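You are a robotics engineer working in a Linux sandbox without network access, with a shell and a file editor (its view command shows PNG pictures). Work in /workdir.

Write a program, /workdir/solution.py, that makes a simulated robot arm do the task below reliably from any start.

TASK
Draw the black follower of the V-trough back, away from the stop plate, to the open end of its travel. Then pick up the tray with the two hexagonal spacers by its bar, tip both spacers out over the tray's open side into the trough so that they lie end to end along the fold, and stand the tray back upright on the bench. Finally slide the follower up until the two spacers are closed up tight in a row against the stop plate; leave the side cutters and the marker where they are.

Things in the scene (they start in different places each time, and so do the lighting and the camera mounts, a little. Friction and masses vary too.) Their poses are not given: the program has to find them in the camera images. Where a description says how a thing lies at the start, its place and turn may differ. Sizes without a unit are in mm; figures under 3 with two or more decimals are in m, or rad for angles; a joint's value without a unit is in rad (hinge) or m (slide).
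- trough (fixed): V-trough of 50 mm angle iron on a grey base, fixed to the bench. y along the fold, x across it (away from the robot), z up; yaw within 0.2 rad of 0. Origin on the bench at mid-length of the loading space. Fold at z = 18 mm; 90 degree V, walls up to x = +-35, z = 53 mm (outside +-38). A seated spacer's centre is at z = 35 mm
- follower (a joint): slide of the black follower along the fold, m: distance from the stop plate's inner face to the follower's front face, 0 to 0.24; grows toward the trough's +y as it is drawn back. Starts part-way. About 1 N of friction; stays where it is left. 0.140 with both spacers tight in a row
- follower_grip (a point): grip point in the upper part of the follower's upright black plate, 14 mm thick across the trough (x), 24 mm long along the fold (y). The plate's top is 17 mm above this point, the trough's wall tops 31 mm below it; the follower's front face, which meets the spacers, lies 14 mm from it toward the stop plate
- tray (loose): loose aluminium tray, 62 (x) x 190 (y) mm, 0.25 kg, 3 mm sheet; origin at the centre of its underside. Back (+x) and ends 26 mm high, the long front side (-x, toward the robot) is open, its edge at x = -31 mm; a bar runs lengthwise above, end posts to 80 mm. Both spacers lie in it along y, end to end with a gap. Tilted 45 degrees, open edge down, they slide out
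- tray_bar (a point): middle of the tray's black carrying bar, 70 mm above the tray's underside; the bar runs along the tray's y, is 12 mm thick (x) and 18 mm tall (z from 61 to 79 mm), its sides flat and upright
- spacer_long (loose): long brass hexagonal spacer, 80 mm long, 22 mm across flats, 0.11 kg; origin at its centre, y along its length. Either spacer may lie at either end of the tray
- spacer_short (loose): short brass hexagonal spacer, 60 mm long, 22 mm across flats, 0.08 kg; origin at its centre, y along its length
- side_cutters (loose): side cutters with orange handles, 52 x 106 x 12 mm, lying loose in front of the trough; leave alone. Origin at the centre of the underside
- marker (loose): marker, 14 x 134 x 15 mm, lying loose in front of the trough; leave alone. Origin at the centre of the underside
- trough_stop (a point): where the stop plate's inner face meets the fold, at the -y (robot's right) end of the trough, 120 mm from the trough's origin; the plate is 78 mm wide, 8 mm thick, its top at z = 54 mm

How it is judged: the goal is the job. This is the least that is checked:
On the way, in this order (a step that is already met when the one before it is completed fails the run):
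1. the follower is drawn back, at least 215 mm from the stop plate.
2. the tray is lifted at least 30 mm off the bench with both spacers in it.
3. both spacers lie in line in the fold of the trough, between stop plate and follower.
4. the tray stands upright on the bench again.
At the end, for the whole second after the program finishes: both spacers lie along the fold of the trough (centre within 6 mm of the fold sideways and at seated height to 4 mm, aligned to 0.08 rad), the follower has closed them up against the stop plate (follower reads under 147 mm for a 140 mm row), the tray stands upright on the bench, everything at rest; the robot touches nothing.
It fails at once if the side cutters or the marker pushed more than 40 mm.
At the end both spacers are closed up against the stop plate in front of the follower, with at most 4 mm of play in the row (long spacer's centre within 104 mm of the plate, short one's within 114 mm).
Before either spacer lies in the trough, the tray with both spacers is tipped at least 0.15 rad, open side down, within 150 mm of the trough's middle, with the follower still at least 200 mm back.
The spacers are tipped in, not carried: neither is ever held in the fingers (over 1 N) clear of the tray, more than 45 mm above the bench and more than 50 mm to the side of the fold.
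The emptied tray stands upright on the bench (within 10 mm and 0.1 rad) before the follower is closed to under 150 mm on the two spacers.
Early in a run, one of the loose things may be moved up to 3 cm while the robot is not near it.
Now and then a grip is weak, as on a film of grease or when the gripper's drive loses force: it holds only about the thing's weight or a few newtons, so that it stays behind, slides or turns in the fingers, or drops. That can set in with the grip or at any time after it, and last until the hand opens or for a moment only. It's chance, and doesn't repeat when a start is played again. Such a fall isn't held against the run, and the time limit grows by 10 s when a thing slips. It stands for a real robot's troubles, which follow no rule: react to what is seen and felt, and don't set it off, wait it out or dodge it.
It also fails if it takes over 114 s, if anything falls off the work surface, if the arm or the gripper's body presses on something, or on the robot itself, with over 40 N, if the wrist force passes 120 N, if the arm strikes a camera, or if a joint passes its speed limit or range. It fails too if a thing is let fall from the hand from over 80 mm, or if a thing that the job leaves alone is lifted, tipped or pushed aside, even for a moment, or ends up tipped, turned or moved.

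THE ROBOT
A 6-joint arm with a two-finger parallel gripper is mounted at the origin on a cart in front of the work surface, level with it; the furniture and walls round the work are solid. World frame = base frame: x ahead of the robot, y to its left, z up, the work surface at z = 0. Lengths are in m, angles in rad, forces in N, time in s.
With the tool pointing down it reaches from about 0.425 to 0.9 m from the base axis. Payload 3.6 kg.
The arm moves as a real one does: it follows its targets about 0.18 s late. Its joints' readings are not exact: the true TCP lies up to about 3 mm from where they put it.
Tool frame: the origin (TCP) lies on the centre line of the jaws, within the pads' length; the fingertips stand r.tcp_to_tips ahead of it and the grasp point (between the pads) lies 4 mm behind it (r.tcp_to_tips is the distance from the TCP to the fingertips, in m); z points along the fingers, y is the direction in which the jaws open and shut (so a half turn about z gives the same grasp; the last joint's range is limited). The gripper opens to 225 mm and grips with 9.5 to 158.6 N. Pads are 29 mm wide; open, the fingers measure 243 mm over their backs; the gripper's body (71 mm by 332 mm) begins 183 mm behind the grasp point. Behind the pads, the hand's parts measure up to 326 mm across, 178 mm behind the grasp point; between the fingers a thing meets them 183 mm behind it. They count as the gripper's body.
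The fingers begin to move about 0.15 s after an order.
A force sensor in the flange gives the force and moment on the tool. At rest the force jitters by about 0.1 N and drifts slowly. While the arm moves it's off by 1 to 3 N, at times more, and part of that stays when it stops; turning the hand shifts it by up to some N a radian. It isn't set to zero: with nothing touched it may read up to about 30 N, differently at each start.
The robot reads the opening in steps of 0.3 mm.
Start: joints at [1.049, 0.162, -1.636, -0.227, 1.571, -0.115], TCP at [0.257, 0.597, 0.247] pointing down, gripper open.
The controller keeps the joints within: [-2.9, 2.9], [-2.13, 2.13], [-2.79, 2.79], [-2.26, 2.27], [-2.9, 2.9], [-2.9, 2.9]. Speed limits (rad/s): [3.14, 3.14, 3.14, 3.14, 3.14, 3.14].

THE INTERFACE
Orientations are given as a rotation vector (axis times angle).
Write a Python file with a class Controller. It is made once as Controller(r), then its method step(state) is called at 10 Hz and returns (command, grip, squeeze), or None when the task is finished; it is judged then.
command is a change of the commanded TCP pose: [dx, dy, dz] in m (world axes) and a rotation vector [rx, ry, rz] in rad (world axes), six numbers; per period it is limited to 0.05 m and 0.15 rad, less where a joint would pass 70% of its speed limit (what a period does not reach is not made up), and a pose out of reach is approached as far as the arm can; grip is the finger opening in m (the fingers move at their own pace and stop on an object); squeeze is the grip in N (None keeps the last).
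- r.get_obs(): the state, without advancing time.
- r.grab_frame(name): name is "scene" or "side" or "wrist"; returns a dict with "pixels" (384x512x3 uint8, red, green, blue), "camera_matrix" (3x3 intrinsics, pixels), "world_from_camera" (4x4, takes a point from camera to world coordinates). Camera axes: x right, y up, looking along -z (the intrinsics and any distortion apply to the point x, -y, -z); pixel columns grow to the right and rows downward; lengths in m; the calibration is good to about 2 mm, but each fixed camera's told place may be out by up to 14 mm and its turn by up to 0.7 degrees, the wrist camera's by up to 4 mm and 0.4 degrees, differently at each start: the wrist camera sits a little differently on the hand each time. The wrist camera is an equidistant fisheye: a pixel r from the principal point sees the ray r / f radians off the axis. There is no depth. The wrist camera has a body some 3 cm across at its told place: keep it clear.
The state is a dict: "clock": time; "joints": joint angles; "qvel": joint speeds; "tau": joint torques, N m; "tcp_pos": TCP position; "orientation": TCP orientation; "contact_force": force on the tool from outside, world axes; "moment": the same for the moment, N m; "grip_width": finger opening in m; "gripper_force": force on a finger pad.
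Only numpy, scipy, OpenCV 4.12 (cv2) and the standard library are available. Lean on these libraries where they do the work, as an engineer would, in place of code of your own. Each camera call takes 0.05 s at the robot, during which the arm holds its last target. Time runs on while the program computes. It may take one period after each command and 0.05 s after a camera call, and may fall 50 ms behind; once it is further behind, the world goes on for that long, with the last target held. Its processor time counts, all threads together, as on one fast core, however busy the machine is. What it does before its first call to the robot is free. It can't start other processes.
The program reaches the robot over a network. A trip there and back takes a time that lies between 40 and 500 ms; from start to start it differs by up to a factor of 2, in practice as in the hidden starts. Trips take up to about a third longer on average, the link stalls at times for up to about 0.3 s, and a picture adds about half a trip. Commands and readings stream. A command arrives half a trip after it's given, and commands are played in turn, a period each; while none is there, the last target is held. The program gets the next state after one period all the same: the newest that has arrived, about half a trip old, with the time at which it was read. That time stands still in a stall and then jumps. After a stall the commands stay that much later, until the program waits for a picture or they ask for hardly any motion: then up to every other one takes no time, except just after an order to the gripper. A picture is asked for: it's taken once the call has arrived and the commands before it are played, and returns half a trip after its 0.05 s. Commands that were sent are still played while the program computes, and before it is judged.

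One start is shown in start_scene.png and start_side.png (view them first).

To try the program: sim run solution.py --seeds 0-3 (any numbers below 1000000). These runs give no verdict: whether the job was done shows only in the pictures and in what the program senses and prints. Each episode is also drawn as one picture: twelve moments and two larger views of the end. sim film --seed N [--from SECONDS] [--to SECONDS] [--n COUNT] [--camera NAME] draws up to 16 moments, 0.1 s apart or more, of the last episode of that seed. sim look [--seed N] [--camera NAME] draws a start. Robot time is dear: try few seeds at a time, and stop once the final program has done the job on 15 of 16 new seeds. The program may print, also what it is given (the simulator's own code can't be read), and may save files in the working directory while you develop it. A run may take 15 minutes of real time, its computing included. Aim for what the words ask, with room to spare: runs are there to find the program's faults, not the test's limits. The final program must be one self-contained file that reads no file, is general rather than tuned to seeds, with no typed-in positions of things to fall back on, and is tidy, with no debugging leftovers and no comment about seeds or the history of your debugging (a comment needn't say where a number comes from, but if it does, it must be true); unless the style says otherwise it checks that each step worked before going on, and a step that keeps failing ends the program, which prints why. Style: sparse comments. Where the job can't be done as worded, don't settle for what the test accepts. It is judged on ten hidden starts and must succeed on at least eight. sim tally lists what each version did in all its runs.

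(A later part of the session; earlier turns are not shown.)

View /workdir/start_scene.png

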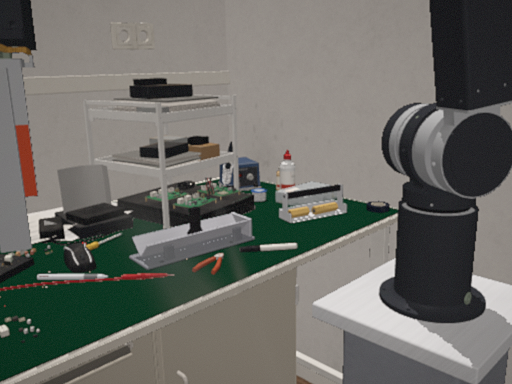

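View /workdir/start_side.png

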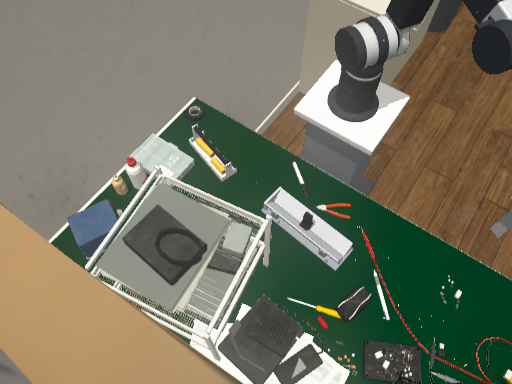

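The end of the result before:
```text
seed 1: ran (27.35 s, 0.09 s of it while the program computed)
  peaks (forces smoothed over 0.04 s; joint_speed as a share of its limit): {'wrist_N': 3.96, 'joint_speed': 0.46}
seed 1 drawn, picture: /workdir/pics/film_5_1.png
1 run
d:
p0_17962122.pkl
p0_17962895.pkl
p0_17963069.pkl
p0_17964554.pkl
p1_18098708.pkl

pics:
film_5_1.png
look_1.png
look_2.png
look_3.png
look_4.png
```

```bash
cd /workdir; python3 -c "
import pickle,glob,cv2,numpy as np
log,fr=pickle.load(open(glob.glob('d/p1*')[0],'rb'))
np.set_printoptions(precision=4,suppress=True,linewidth=200)
ims=[F['wrist']['pixels'][...,::-1] for s,F in fr[1:]]+[fr[-1][1]['scene']['pixels'][...,::-1]]
cv2.imwrite('o.png',np.vstack([np.hstack(ims[i:i+3]) for i in (0,3,6)]))
for s,F in fr: print(s['clock'],s['tcp_pos'],s['joints'],s['contact_force'],s['grip_width'])
for s,p,r in log[:45]: print(s['clock'],s['tcp_pos'],p,s['contact_force'])
"
```

View /workdir/o.png

View /workdir/pics/film_5_1.png

```text
1.9167 [0.257  0.5967 0.246 ] [ 1.0487  0.1618 -1.6363 -0.2264  1.5708 -0.1153] [  1.7949 -12.4434  -5.5978] 0.224924
5.5417 [0.5001 0.2504 0.2505] [ 0.3302 -0.0523 -1.8534 -0.2312  1.5708  0.3301] [ -3.7677 -12.2165  -5.0294] 0.224924
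8.5917 [ 0.4998 -0.08    0.2504] [-0.3064 -0.181  -1.9631 -0.2118  1.57   -0.3065] [ -4.0389 -12.4761  -5.4943] 0.224924
10.7333 [0.5404 0.0803 0.1708] [ 0.0127 -0.1016 -2.464  -1.0932  1.5672  0.0118] [ -4.5829 -12.9391  -6.2181] 0.224924
12.8667 [ 0.54   -0.0796  0.2503] [-0.5065 -0.2541 -2.2181 -0.5698  1.8855 -0.4478] [ -4.9993 -12.9973  -7.5911] 0.224924
15.0917 [ 0.4502 -0.2497  0.2005] [-0.6527 -0.1229 -2.0679 -0.3752  1.5714 -0.6528] [ -3.6242 -12.466   -5.12  ] 0.224924
19.5583 [ 0.45   -0.25    0.1405] [-0.6533 -0.0463 -2.1957 -0.578   1.5713 -2.2238] [  3.7116 -11.1946  -5.1215] 0.080053
22.725 [0.5501 0.05   0.2505] [-0.0455 -0.0681 -1.8673 -0.2285  1.5713 -1.6162] [  3.5683 -11.1177  -5.4119] 0.011911
25.7917 [0.5602 0.0502 0.2205] [-0.0635 -0.1569 -2.5235 -1.2452  1.5994 -1.6279] [  1.5646 -10.5512  -3.5967] 0.011911
0.0 [0.257  0.5967 0.246 ] [0.257  0.5967 0.246 ] [  1.9915 -12.5613  -5.7154]
0.0 [0.257  0.5967 0.246 ] [0.257  0.5967 0.246 ] [  1.9915 -12.5613  -5.7154]
0.0333 [0.257  0.5967 0.246 ] [0.257  0.5967 0.246 ] [  1.9623 -12.5545  -5.1309]
0.15 [0.257  0.5967 0.246 ] [0.257  0.5967 0.246 ] [  2.0319 -12.452   -5.4231]
0.2417 [0.257  0.5967 0.246 ] [0.257  0.5967 0.246 ] [  2.0049 -12.4321  -5.3319]
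0.325 [0.257  0.5967 0.2461] [0.2581 0.5952 0.246 ] [  1.9438 -12.4419  -5.535 ]
2.0083 [0.257  0.5967 0.246 ] [0.2611 0.5909 0.2461] [  2.137  -12.6007  -5.7128]
2.1167 [0.2571 0.5967 0.246 ] [0.266  0.584  0.2462] [  1.9389 -12.4891  -5.4564]
2.2167 [0.257  0.5967 0.246 ] [0.2725 0.5746 0.2463] [  1.8694 -12.6731  -5.4434]
2.3083 [0.257  0.5967 0.2461] [0.2805 0.5632 0.2464] [  2.0034 -12.3551  -5.348 ]
2.4167 [0.2571 0.5967 0.2461] [0.2899 0.5499 0.2466] [  0.8836 -11.1496  -6.5032]
2.5083 [0.2588 0.5951 0.247 ] [0.3004 0.5349 0.2467] [  0.9322 -10.2058  -4.6008]
2.6083 [0.2621 0.5895 0.2467] [0.3119 0.5185 0.2469] [  0.9609 -10.9224  -4.4022]
2.7083 [0.2673 0.5814 0.2464] [0.3242 0.5009 0.2471] [  1.2777 -12.8349  -5.283 ]
2.8167 [0.275  0.5712 0.2468] [0.3372 0.4823 0.2473] [  0.3915 -12.2728  -4.0757]
2.9083 [0.2824 0.5609 0.247 ] [0.3507 0.4631 0.2476] [  0.4382 -12.2464  -5.6857]
3.0167 [0.2927 0.5466 0.2472] [0.3645 0.4433 0.2478] [  0.7606 -12.3022  -6.0584]
3.1083 [0.3023 0.533  0.2474] [0.3785 0.4234 0.248 ] [  1.3653 -13.5994  -5.8465]
3.2083 [0.3134 0.5174 0.2476] [0.3925 0.4034 0.2482] [  1.6639 -12.7759  -7.9968]
3.3083 [0.3254 0.5003 0.2478] [0.4063 0.3837 0.2485] [ -0.4927 -11.3859  -5.978 ]
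3.4083 [0.3383 0.482  0.248 ] [0.4198 0.3644 0.2487] [  1.0068 -13.3036  -5.1713]
3.5083 [0.3516 0.4632 0.2483] [0.4328 0.3459 0.2489] [ -2.0379 -13.3024  -4.8382]
3.6 [0.3638 0.4462 0.2487] [0.4451 0.3283 0.2491] [ -0.9389 -13.2617  -7.6168]
3.7167 [0.3799 0.4239 0.2491] [0.4566 0.3119 0.2493] [ -0.7699 -12.9859  -5.599 ]
3.7917 [0.3904 0.4094 0.2495] [0.4672 0.2969 0.2495] [  0.149  -12.8881  -5.3113]
3.9 [0.4057 0.3883 0.25  ] [0.4765 0.2835 0.2496] [ -3.0376 -13.0766  -6.5168]
4.0083 [0.4205 0.3678 0.2505] [0.4845 0.2721 0.2497] [ -2.8258 -12.3843  -7.1155]
4.1 [0.4327 0.3509 0.2509] [0.491  0.2628 0.2499] [ -2.8401 -13.1383  -5.6437]
4.2083 [0.4463 0.3319 0.2513] [0.4959 0.2558 0.2499] [ -1.6456 -14.0679  -5.4771]
4.3083 [0.4579 0.3155 0.2516] [0.4989 0.2515 0.25  ] [ -0.8804 -13.8313  -5.7714]
4.4083 [0.4681 0.3002 0.2516] [0.5  0.25 0.25] [ -3.2615 -12.9633  -3.5345]
4.5083 [0.4764 0.2863 0.2514] [0.5  0.25 0.25] [ -2.8728 -12.6681  -4.0687]
4.6 [0.4819 0.2749 0.2508] [0.5  0.25 0.25] [ -2.1998 -14.0284  -4.3056]
4.7167 [0.4889 0.2638 0.2505] [0.5  0.25 0.25] [ -2.7965 -14.0378  -5.5123]
4.8167 [0.4942 0.2573 0.2507] [0.5  0.25 0.25] [ -3.2857 -13.2845  -5.6057]
4.9083 [0.4973 0.2535 0.2506] [0.5  0.25 0.25] [ -3.6233 -13.4142  -5.6414]
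5.0083 [0.499  0.2514 0.2505] [0.5    0.2476 0.25  ] [ -4.0375 -13.0025  -5.3094]
5.6417 [0.5001 0.2504 0.2506] [0.5    0.2408 0.25  ] [ -3.8761 -12.2868  -5.3735]
5.7333 [0.5001 0.2504 0.2505] [0.5  0.23 0.25] [ -4.0325 -12.3146  -5.1543]
5.8583 [0.5001 0.2504 0.2505] [0.5    0.2157 0.25  ] [ -3.9743 -12.3676  -5.3282]
5.95 [0.5002 0.2503 0.2505] [0.5    0.1984 0.25  ] [ -4.5087 -11.93    -5.4039]
6.05 [0.5006 0.2493 0.2505] [0.5    0.1787 0.25  ] [ -4.1438 -11.8961  -4.8794]
6.15 [0.5021 0.2461 0.2505] [0.5   0.157 0.25 ] [ -3.4182 -11.1506  -7.5027]
6.2417 [0.5031 0.2408 0.2514] [0.5    0.1338 0.25  ] [ -3.7485 -10.2316  -4.3171]
6.3417 [0.5024 0.2307 0.2512] [0.5    0.1097 0.25  ] [ -4.8766 -11.2479  -6.319 ]
```

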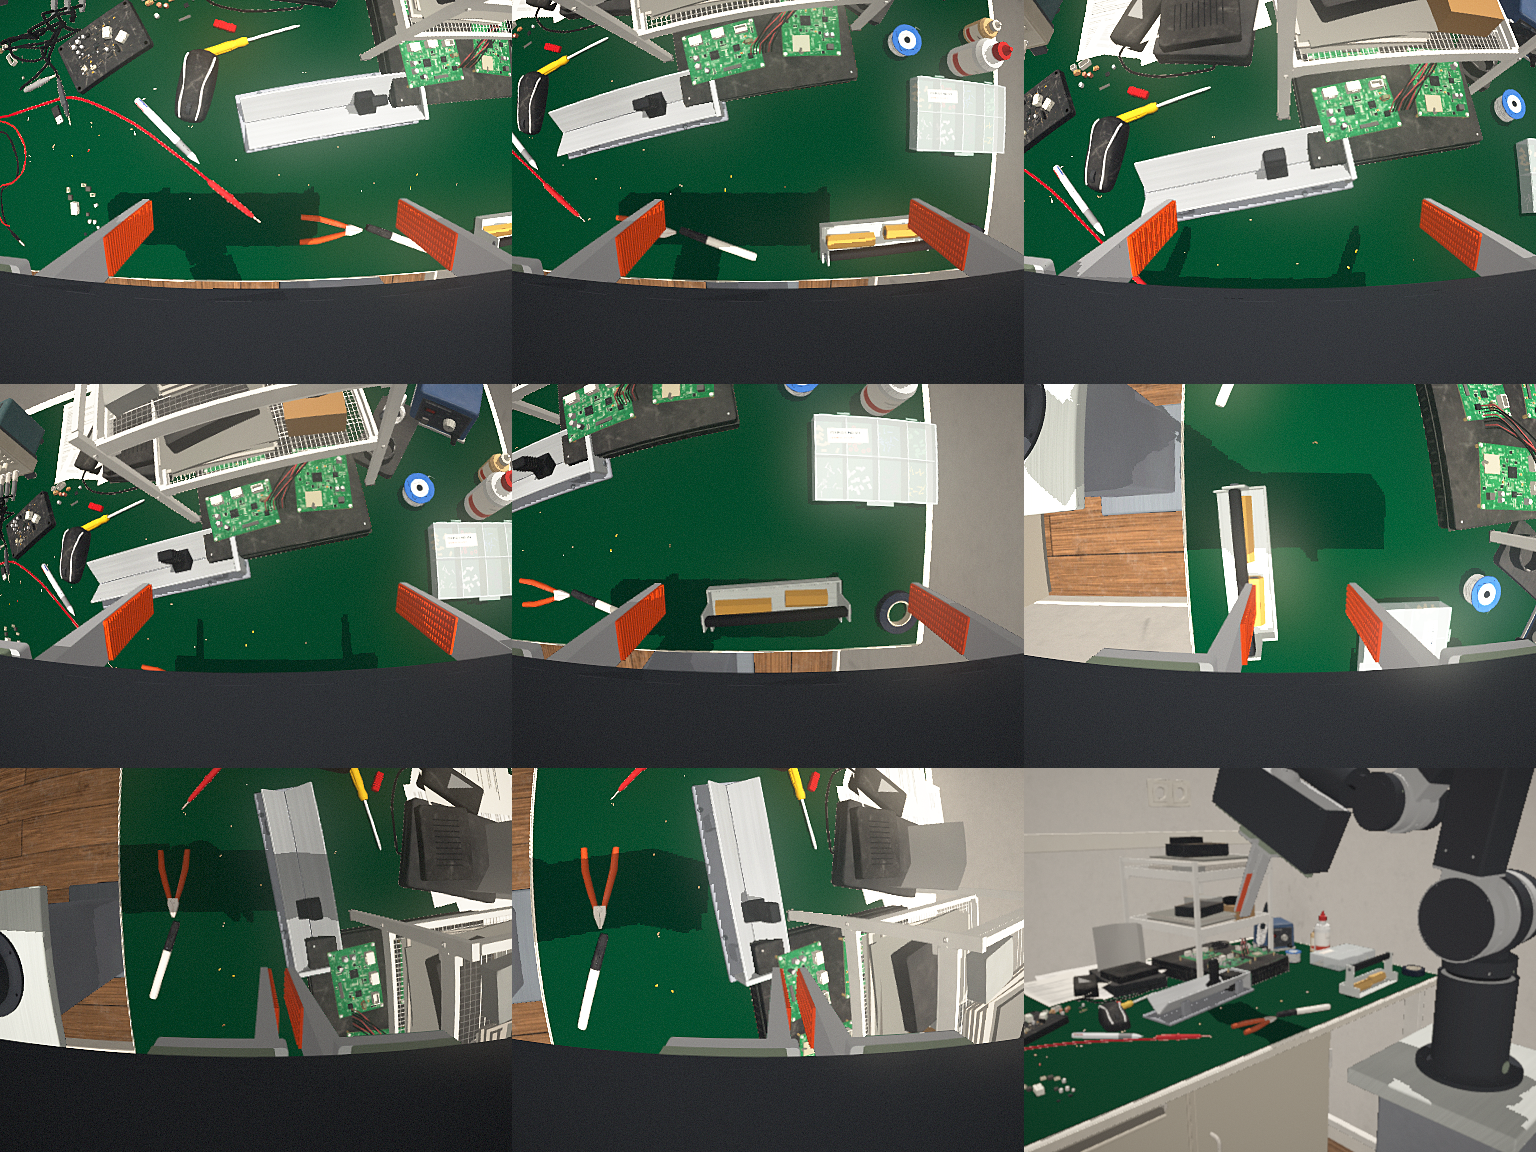

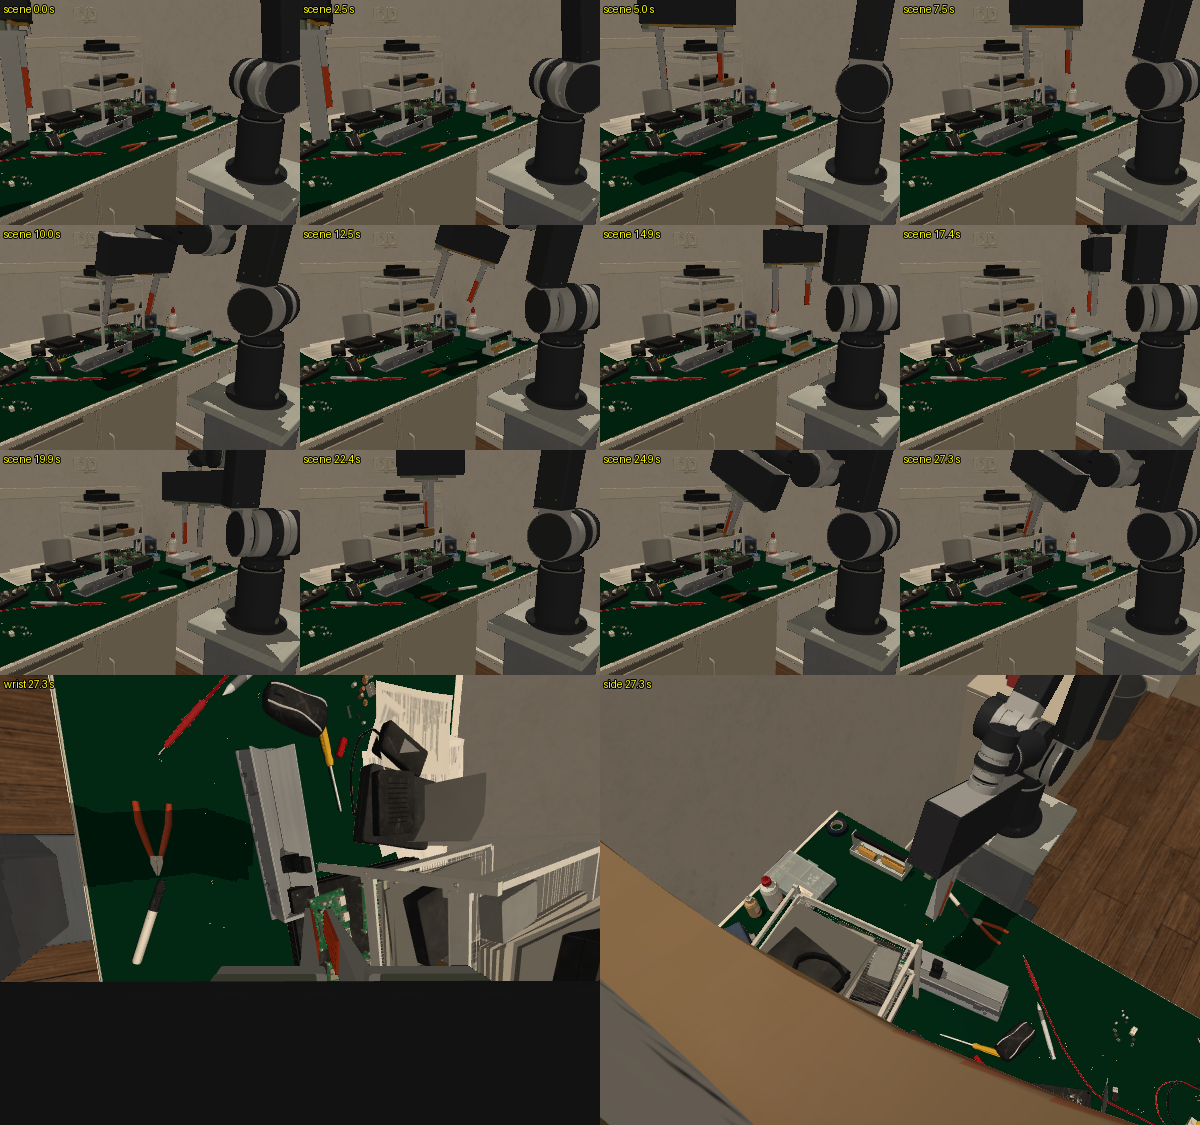

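```bash
cd /workdir; cat > kin.py <<'E'
import pickle,glob,cv2,numpy as np
from scipy.spatial.transform import Rotation as R
from scipy.optimize import least_squares
np.set_printoptions(precision=4,suppress=True,linewidth=200)
def Rz(a): c,s=np.cos(a),np.sin(a);return np.array([[c,-s,0],[s,c,0],[0,0,1]])
def Ry(a): c,s=np.cos(a),np.sin(a);return np.array([[c,0,s],[0,1,0],[-s,0,c]])
def fk(q,P,allp=False):
    d1,a2,a3,d4,d5,d6=P[:6]
    A=Rz(q[0]);p0=np.array([0,0,d1])
    A2=A@Ry(q[1]);p1=p0+A2@[0,0,a2]
    A3=A2@Ry(-q[2]);p2=p1+A3@[0,0,a3]
    A4=A3@Ry(q[3]);p3=p2+A4@[0,d4,0];p4=p3+A4@[0,0,d5]
    A5=A4@Rz(q[4]*P[6]);
    # tool axis
    z=A5@[0,P[7],0]
    p5=p4+z*d6
    if allp: return p0,p1,p2,p3,p4,p5
    return p5,z,A5
if __name__=="__main__":
  log,fr=pickle.load(open(glob.glob('d/p1*')[0],'rb'))
  for s5 in (1,-1):
   for sz in (1,-1):
    f=lambda P:np.concatenate([fk(s['joints'],np.r_[P,s5,sz])[0]-s['tcp_pos'] for s,_,_ in log])
    o=least_squares(f,[.15,.45,.4,.07,.1,.45]);print(s5,sz,o.x,np.abs(o.fun).max())
    s=fr[4][0];p,z,A5=fk(s['joints'],np.r_[o.x,s5,sz]);print(A5.T@R.from_rotvec(s['orientation']).as_matrix(),s['joints'][5])
E
python3 kin.py; python3 -c "
import pickle,glob,cv2,numpy as np
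log,fr=pickle.load(open(glob.glob('d/p1*')[0],'rb'))
c=lambda i,x,y,w=300,h=150:cv2.resize(fr[i][1]['wrist']['pixels'][y:y+h,x:x+w,::-1],None,fx=4,fy=4,interpolation=cv2.INTER_CUBIC)
cv2.imwrite('o.png',np.vstack([c(1,190,40),c(3,80,90),c(5,130,150)]))
cv2.imwrite('o2.png',np.hstack([c(6,130,70,150,230),c(7,210,0,150,230),c(8,160,0,150,230)]))
"
```

View /workdir/o.png

View /workdir/o2.png

```text
1 1 [ 0.2799  0.4294  0.3445  0.0748  0.2409 -0.3798] 4.4626191630925405e-11
[[ 0.433  -0.9014  0.    ]
 [-0.     -0.     -1.    ]
 [ 0.9014  0.433  -0.    ]] -0.4478190168534987
1 -1 [0.2799 0.4294 0.3445 0.0748 0.2409 0.3798] 1.2699011286976258e-10
[[ 0.433  -0.9014  0.    ]
 [-0.     -0.     -1.    ]
 [ 0.9014  0.433  -0.    ]] -0.4478190168534987
-1 1 [0.0668 0.2864 0.3032 0.0868 0.2824 0.0388] 0.10958227367607287
[[-0.35    0.7287 -0.5886]
 [-0.2549  0.5306  0.8084]
 [ 0.9014  0.433  -0.    ]] -0.4478190168534987
-1 -1 [ 0.0668  0.2864  0.3032  0.0868  0.2824 -0.0388] 0.10958227314081131
[[-0.35    0.7287 -0.5886]
 [-0.2549  0.5306  0.8084]
 [ 0.9014  0.433  -0.    ]] -0.4478190168534987
```

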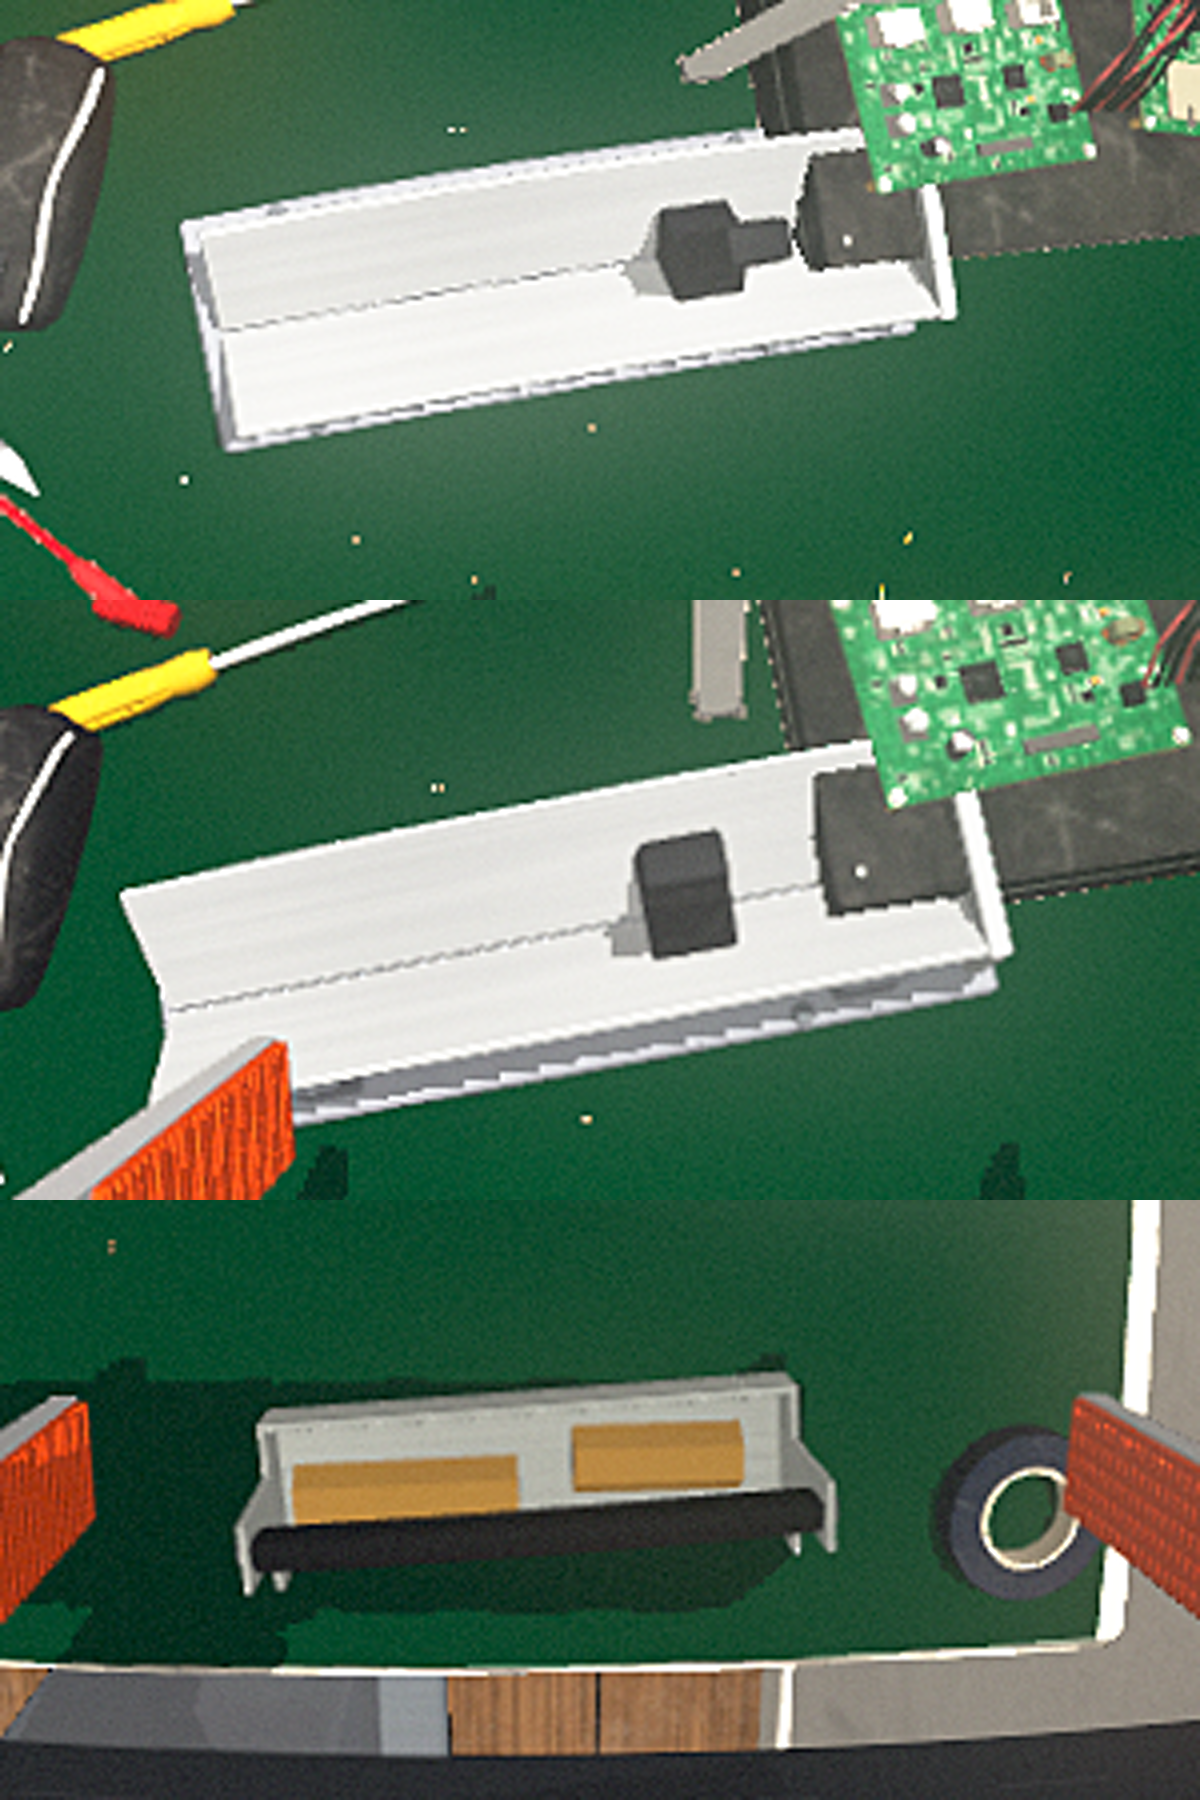

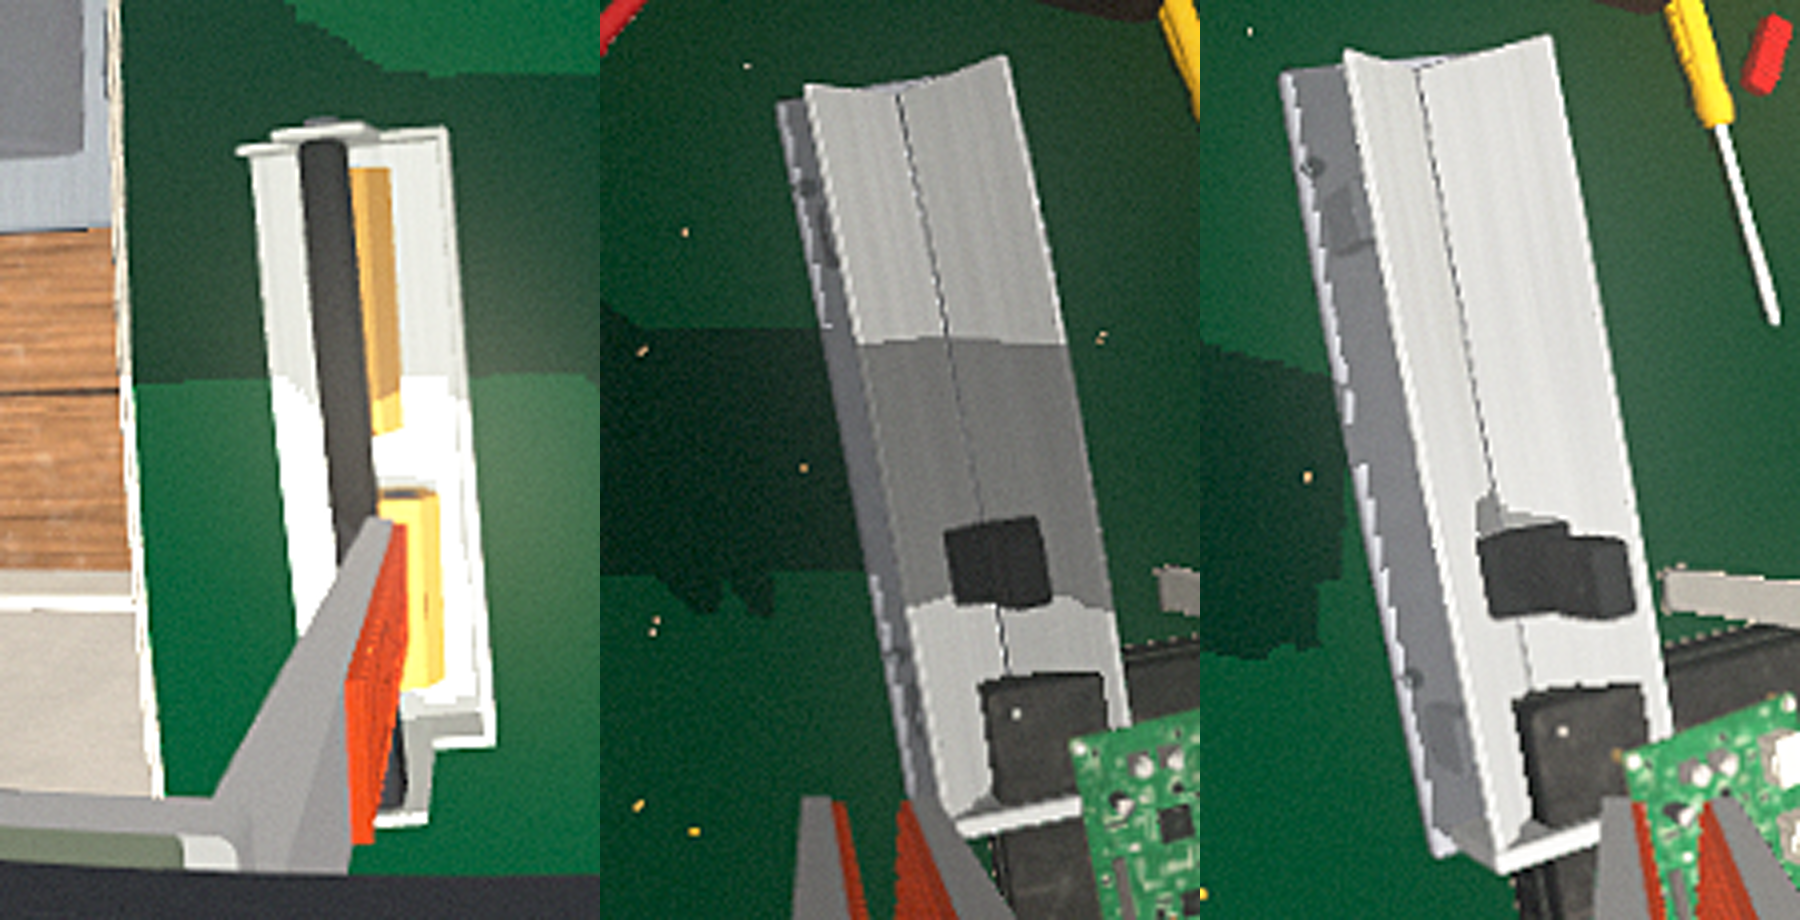

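```bash
cd /workdir; cat >> kin.py <<'E'
P0=np.array([0.2799,0.4294,0.3445,0.0748,0.2409,0.3798,1,-1])
def ik(p,Rm):
    d1,a2,a3,d4,d5,d6=P0[:6]
    z=Rm[:,2];w=p-d6*z
    q1=np.arctan2(w[1],w[0])-np.arcsin(d4/np.hypot(w[0],w[1]))
    A=Rz(q1);zl=A.T@z;wl=A.T@w
    q5=np.arccos(-zl[1]);a=np.arctan2(-zl[2],zl[0])
    j=np.array([wl[0]-d5*np.sin(a),wl[2]-d5*np.cos(a)-d1]);D=np.hypot(*j)
    c=(D*D-a2*a2-a3*a3)/(2*a2*a3)
    e=np.arccos(np.clip(c,-1,1));q2=np.arctan2(j[0],j[1])-np.arctan2(a3*np.sin(e),a2+a3*np.cos(e))
    q4=a-q2-e
    M=(A@Ry(a)@Rz(q5)).T@Rm
    q6=np.arctan2(M[0,0],M[2,0])*-1
    return np.array([q1,q2,-e,q4,q5,q6]),j,D
E
cat > t.py <<'E'
from kin import *
log,fr=pickle.load(open(glob.glob('d/p1*')[0],'rb'))
for s,_ in fr[3:7]: print(ik(s['tcp_pos'],R.from_rotvec(s['orientation']).as_matrix()),s['joints'])
def hand(yaw,tilt,lean,side): return (R.from_euler('z',yaw)*R.from_euler('y',-tilt)*R.from_euler('x',-lean)*R.from_euler('z',side*np.pi/2)*R.from_euler('x',np.pi)).as_matrix()
for lean in (0,.4,.6,.7,.8,.9,-.6,-.8):
  print('lean',lean)
  for x,y,yaw in ((.55,0,.2),(.55,0,-.2),(.55,.12,.2),(.55,.12,-.2),(.65,0.05,0)):
    for t in (.8,):
      print('  ',x,y,yaw,t,*ik(np.array([x-.012,y,.125]),hand(yaw,t,lean,1)))
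  for x,y,yaw in ((.39,-.24,.2),(.39,-.24,-.2),(.5,-.24,0),(.42,-.1,0)):
      print('   tray',x,y,yaw,*ik(np.array([x,y,.06]),hand(yaw,0,lean,1)))
E
python3 t.py
```

```bash
cd /workdir; for s in 4 5 6 7 8 9 10 11 12 13 14 15; do sim look --seed $s --camera side; done | tail -1; python3 -c "
import cv2,numpy as np,glob,re
fs=sorted(glob.glob('pics/look_*'),key=lambda f:int(re.findall(r'\d+',f)[0]))[4:]
ims=[cv2.resize(cv2.imread(f)[80:320,130:420],None,fx=1.6,fy=1.6) for f in fs]
cv2.imwrite('o.png',np.vstack([np.hstack(ims[i:i+4]) for i in (0,4,8)]))"
```

View /workdir/o.png

```text
(array([ 0.0126, -0.1015, -2.464 , -1.0932,  1.5672,  0.0117]), array([0.1985, 0.1821]), np.float64(0.26937581433187824)) [ 0.0127 -0.1016 -2.464  -1.0932  1.5672  0.0118]
(array([-0.5065, -0.254 , -2.2181, -0.5698,  1.8855, -0.4479]), array([0.2103, 0.2836]), np.float64(0.3530707604046027)) [-0.5065 -0.2541 -2.2181 -0.5698  1.8855 -0.4478]
(array([-0.6527, -0.1228, -2.0679, -0.3752,  1.5714, -0.6528]), array([0.2681, 0.3002]), np.float64(0.4024757632832668)) [-0.6527 -0.1229 -2.0679 -0.3752  1.5714 -0.6528]
(array([-0.6533, -0.0462, -2.1956, -0.578 ,  1.5713, -2.2238]), array([0.2686, 0.2406]), np.float64(0.36055219409868916)) [-0.6533 -0.0463 -2.1957 -0.578   1.5713 -2.2238]
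lean 0
   0.55 0 0.2 0.8 [-0.4713  1.7926 -3.0742 -3.9745  2.0333 -2.0762] [ 0.0785 -0.0415] 0.0887712325295914
   0.55 0 -0.2 0.8 [-0.077   1.4894 -2.9364 -3.6513  1.4826 -1.4848] [ 0.0975 -0.0625] 0.11581383372618702
   0.55 0.12 0.2 0.8 [-0.0331  1.4736 -2.9368 -3.6259  1.7373 -1.7347] [ 0.0985 -0.0608] 0.11571410464248794
   0.55 0.12 -0.2 0.8 [ 0.3368  1.1408 -2.8447 -3.1391  1.1952 -1.1778] [ 0.1329 -0.0499] 0.14195252765712058
   0.65 0.05 0 0.8 [-0.0682  0.9747 -2.6568 -2.8595  1.6197 -1.6184] [ 0.1933 -0.0629] 0.20323303895585818
   tray 0.39 -0.24 0.2 [-0.7157 -0.0087 -2.4778 -0.8983  1.5708 -2.4865] [0.2109 0.1599] 0.2646474770783546
   tray 0.39 -0.24 -0.2 [-0.7157 -0.0087 -2.4778 -0.8983  1.5708 -2.0865] [0.2109 0.1599] 0.2646474770783546
   tray 0.5 -0.24 0 [-0.5828  0.197  -2.2344 -0.8605  1.5708 -2.1536] [0.3086 0.1599] 0.34760997727625087
   tray 0.42 -0.1 0 [-0.4079 -0.074  -2.5377 -0.8929  1.5708 -1.9787] [0.1843 0.1599] 0.24400573729423053
lean 0.4
   0.55 0 0.2 0.8 [ 0.0763  1.4876 -2.8539 -3.6022  1.2609 -1.6612] [ 0.1068 -0.0892] 0.1391717104984714
   0.55 0 -0.2 0.8 [ 0.3445  0.9093 -2.7824 -2.6363  0.8293 -1.0595] [ 0.1587 -0.0299] 0.16152536317979976
   0.55 0.12 0.2 0.8 [ 0.464   1.1477 -2.786  -3.059   0.9904 -1.3516] [ 0.1463 -0.0656] 0.16035973920536264
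   0.55 0.12 -0.2 0.8 [ 0.6079  0.5329 -2.6287 -1.8572  0.7277 -0.7118] [0.2113 0.0254] 0.21277534557637315
   0.65 0.05 0 0.8 [ 0.2997  0.8931 -2.5248 -2.5246  0.9678 -1.3184] [ 0.2405 -0.0622] 0.24844745865089207
   tray 0.39 -0.24 0.2 [-0.4596  0.2722 -2.8209 -1.7758  1.258  -2.2706] [0.1322 0.0695] 0.1493133090979693
   tray 0.39 -0.24 -0.2 [-0.3977  0.1118 -2.6256 -1.2494  1.179  -1.785 ] [0.1834 0.11  ] 0.21384086320349102
   tray 0.5 -0.24 0 [-0.3298  0.2903 -2.4287 -1.2843  1.1935 -1.9266] [0.2642 0.0972] 0.2815314465919653
   tray 0.42 -0.1 0 [-0.0643  0.0383 -2.6242 -1.1189  1.1717 -1.6406] [0.1752 0.1234] 0.21431446055563375
lean 0.6
   0.55 0 0.2 0.8 [ 0.3065  1.3459 -2.7637 -3.2823  0.8964 -1.4758] [ 0.1348 -0.0996] 0.16757191837602167
   0.55 0 -0.2 0.8 [ 0.4454  0.6172 -2.6651 -1.9394  0.6314 -0.7813] [0.2002 0.0091] 0.20040473332477707
   0.55 0.12 0.2 0.8 [ 0.6143  0.9647 -2.7095 -2.6042  0.7148 -1.1287] [ 0.178  -0.0522] 0.1854553957509109
   0.55 0.12 -0.2 0.8 [ 0.6609  0.3563 -2.4157 -1.1276  0.6145 -0.4117] [0.2742 0.0812] 0.2859887062532267
   0.65 0.05 0 0.8 [ 0.4163  0.8293 -2.4387 -2.1959  0.7139 -1.126 ] [ 0.2732 -0.0517] 0.2780824852337104
   tray 0.39 -0.24 0.2 [-0.3018  0.7781 -2.9466 -2.4719  1.0529 -2.1575] [0.1117 0.0183] 0.11320997274566613
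   tray 0.39 -0.24 -0.2 [-0.2422  0.223  -2.6502 -1.3312  0.9714 -1.6219] [0.1863 0.0866] 0.2054785585113697
   tray 0.5 -0.24 0 [-0.201   0.4065 -2.4811 -1.4526  0.9845 -1.8129] [0.2563 0.061 ] 0.2634976765582618
   tray 0.42 -0.1 0 [ 0.0934  0.1257 -2.6145 -1.1057  0.9738 -1.4578] [0.1884 0.1089] 0.2176315881798136
lean 0.7
   0.55 0 0.2 0.8 [ 0.3908  1.2808 -2.725  -3.0985  0.7428 -1.3741] [ 0.1494 -0.1009] 0.1802965134010067
   0.55 0 -0.2 0.8 [ 0.4758  0.4865 -2.5757 -1.5384  0.5627 -0.6147] [0.2281 0.0362] 0.23092691993713005
   0.55 0.12 0.2 0.8 [ 0.6645  0.855  -2.6687 -2.3151  0.6063 -0.9912] [ 0.1956 -0.0379] 0.19919954291331002
   0.55 0.12 -0.2 0.8 [ 0.674   0.3335 -2.2725 -0.7748  0.5841 -0.25  ] [0.3164 0.1095] 0.33479398673369987
   0.65 0.05 0 0.8 [ 0.4571  0.7836 -2.3926 -1.9776  0.609  -1.0032] [ 0.2912 -0.0401] 0.29390559061349675
   tray 0.39 -0.24 0.2 [-0.2215  1.0856 -2.978  -2.8247  0.9424 -2.101 ] [ 0.1053 -0.0079] 0.10563480228266771
   tray 0.39 -0.24 -0.2 [-0.1718  0.2782 -2.6486 -1.3323  0.8711 -1.534 ] [0.1914 0.0763] 0.2060023097571887
   tray 0.5 -0.24 0 [-0.1408  0.4754 -2.4952 -1.5175  0.8791 -1.754 ] [0.2552 0.0423] 0.2586446754728756
   tray 0.42 -0.1 0 [ 0.1625  0.1686 -2.595  -1.0574  0.8818 -1.3596] [0.1992 0.1031] 0.22429464867650736
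lean 0.8
   0.55 0 0.2 0.8 [ 0.4558  1.211  -2.6936 -2.8904  0.6086 -1.2573] [ 0.1638 -0.0978] 0.19080733877685657
   0.55 0 -0.2 0.8 [ 0.4959  0.3932 -2.4549 -1.1214  0.5137 -0.43  ] [0.2642 0.0669] 0.2725244038249662
   0.55 0.12 0.2 0.8 [ 0.7011  0.7249 -2.6164 -1.9613  0.5171 -0.8271] [ 0.2164 -0.0162] 0.2169887899951315
   0.55 0.12 -0.2 0.8 [ 0.6802  0.3561 -2.1068 -0.4419  0.5694 -0.0875] [0.366  0.1343] 0.3898176602908734
   0.65 0.05 0 0.8 [ 0.4878  0.7236 -2.3386 -1.7051  0.5198 -0.8534] [ 0.3116 -0.0216] 0.31235901513062797
   tray 0.39 -0.24 0.2 [-0.1436  1.3276 -2.9738 -3.0645  0.8292 -2.0452] [ 0.101  -0.0342] 0.10659690667682606
   tray 0.39 -0.24 -0.2 [-0.1081  0.328  -2.6372 -1.3002  0.7751 -1.4393] [0.1988 0.0674] 0.20988668072728087
   tray 0.5 -0.24 0 [-0.085   0.5471 -2.5013 -1.5648  0.7745 -1.6925] [0.2555 0.0237] 0.25655229004737395
   tray 0.42 -0.1 0 [ 0.2241  0.2096 -2.5649 -0.9788  0.7962 -1.2546] [0.213  0.0984] 0.23464138079066088
lean 0.9
   0.55 0 0.2 0.8 [ 0.5039  1.1216 -2.6706 -2.637   0.4931 -1.1148] [ 0.1782 -0.0877] 0.19856492026370656
   0.55 0 -0.2 0.8 [ 0.5073  0.3567 -2.2997 -0.7114  0.4839 -0.2328] [0.3106 0.0976] 0.32558490850096583
   0.55 0.12 0.2 0.8 [ 0.7262  0.5835 -2.5364 -1.531   0.448  -0.6303] [0.2441 0.0139] 0.2444598793242197
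   0.55 0.12 -0.2 0.8 [ 0.6805  0.4175 -1.9231 -0.1334  0.5687  0.0696] [0.4215 0.1528] 0.4483093851916568
   0.65 0.05 0 0.8 [ 0.5095  0.652  -2.2636 -1.3615  0.448  -0.6689] [0.3377 0.0056] 0.3377906836682909
   tray 0.39 -0.24 0.2 [-0.0706  1.477  -2.938  -3.1691  0.7154 -1.9906] [ 0.0981 -0.0607] 0.11540310302616796
   tray 0.39 -0.24 -0.2 [-0.0519  0.3692 -2.6149 -1.2294  0.6845 -1.3352] [0.209  0.0602] 0.21749308397394393
   tray 0.5 -0.24 0 [-0.0347  0.6176 -2.4997 -1.5901  0.6716 -1.6265] [0.257  0.0057] 0.25709888945450615
   tray 0.42 -0.1 0 [ 0.2777  0.2494 -2.5228 -0.8688  0.7177 -1.1408] [0.2304 0.0948] 0.249121683192619
lean -0.6
   0.55 0 0.2 0.8 [-0.7861  0.0972 -2.563  -0.844   2.5071 -2.9415] [0.2012 0.122 ] 0.23530399551851483
   0.55 0 -0.2 0.8 [-0.7769  1.7076 -3.1416 -3.5948  2.4918 -2.2499] [ 0.0832 -0.0115] 0.08397443853970507
   0.55 0.12 0.2 0.8 [-0.5539  0.4584 -2.8373 -1.8033  2.5268 -2.5442] [0.1371 0.0446] 0.14421619200966965
   0.55 0.12 -0.2 0.8 [-0.4356  1.7531 -2.9423 -3.782   2.3285 -1.7966] [ 0.0778 -0.0837] 0.11430602035245752
   0.65 0.05 0 0.8 [-0.5479  0.7446 -2.6277 -2.1537  2.4822 -2.2048] [ 0.2122 -0.0196] 0.21311530519380495
   tray 0.39 -0.24 0.2 [-0.9254  0.3014 -1.8534 -0.0308  1.8165 -2.7663] [0.4149 0.2201] 0.46964376648419537
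   tray 0.39 -0.24 -0.2 [-1.0455  0.1934 -2.0627 -0.2122  1.9547 -2.5099] [0.3493 0.2033] 0.4041371641367972
   tray 0.5 -0.24 0 [-0.8486  0.4077 -1.7495 -0.1121  1.9533 -2.513 ] [0.4572 0.2036] 0.5004810877123222
   tray 0.42 -0.1 0 [-0.7857  0.1043 -2.1919 -0.2748  1.9814 -2.4519] [0.3025 0.1985] 0.36178296124931564
lean -0.8
   0.55 0 0.2 0.8 [-0.7916  0.1755 -2.2453 -0.2574  2.5165  3.0572] [0.3023 0.164 ] 0.3439593349799645
   0.55 0 -0.2 0.8 [-0.8565  0.4249 -2.8584 -1.6263  2.6327 -2.6316] [0.1284 0.0502] 0.1378184418645949
   0.55 0.12 0.2 0.8 [-0.5954  0.1777 -2.5597 -0.8437  2.6042 -2.9045] [0.2114 0.1059] 0.23641651624640214
   0.55 0.12 -0.2 0.8 [-0.5898  1.6572 -2.9936 -3.4527  2.5934 -2.1036] [ 0.084  -0.0582] 0.10217777382396205
   0.65 0.05 0 0.8 [-0.6108  0.5203 -2.5039 -1.4494  2.6348 -2.5377] [0.2538 0.0304] 0.25564855470919573
   tray 0.39 -0.24 0.2 [-0.9626  0.4745 -1.6184  0.2351  1.8595 -2.8489] [0.4948 0.2102] 0.5375731439106892
   tray 0.39 -0.24 -0.2 [-1.109   0.3379 -1.883   0.0321  2.0273 -2.6444] [0.4166 0.1966] 0.46063496708099944
   tray 0.5 -0.24 0 [-0.9024  0.5512 -1.5347  0.1646  2.0315 -2.6386] [0.5247 0.1961] 0.5601295862109146
   tray 0.42 -0.1 0 [-0.8591  0.2455 -2.0319 -0.0444  2.0584 -2.6005] [0.3664 0.1928] 0.4140228335382908
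```

```text
picture: /workdir/pics/look_16.png
```

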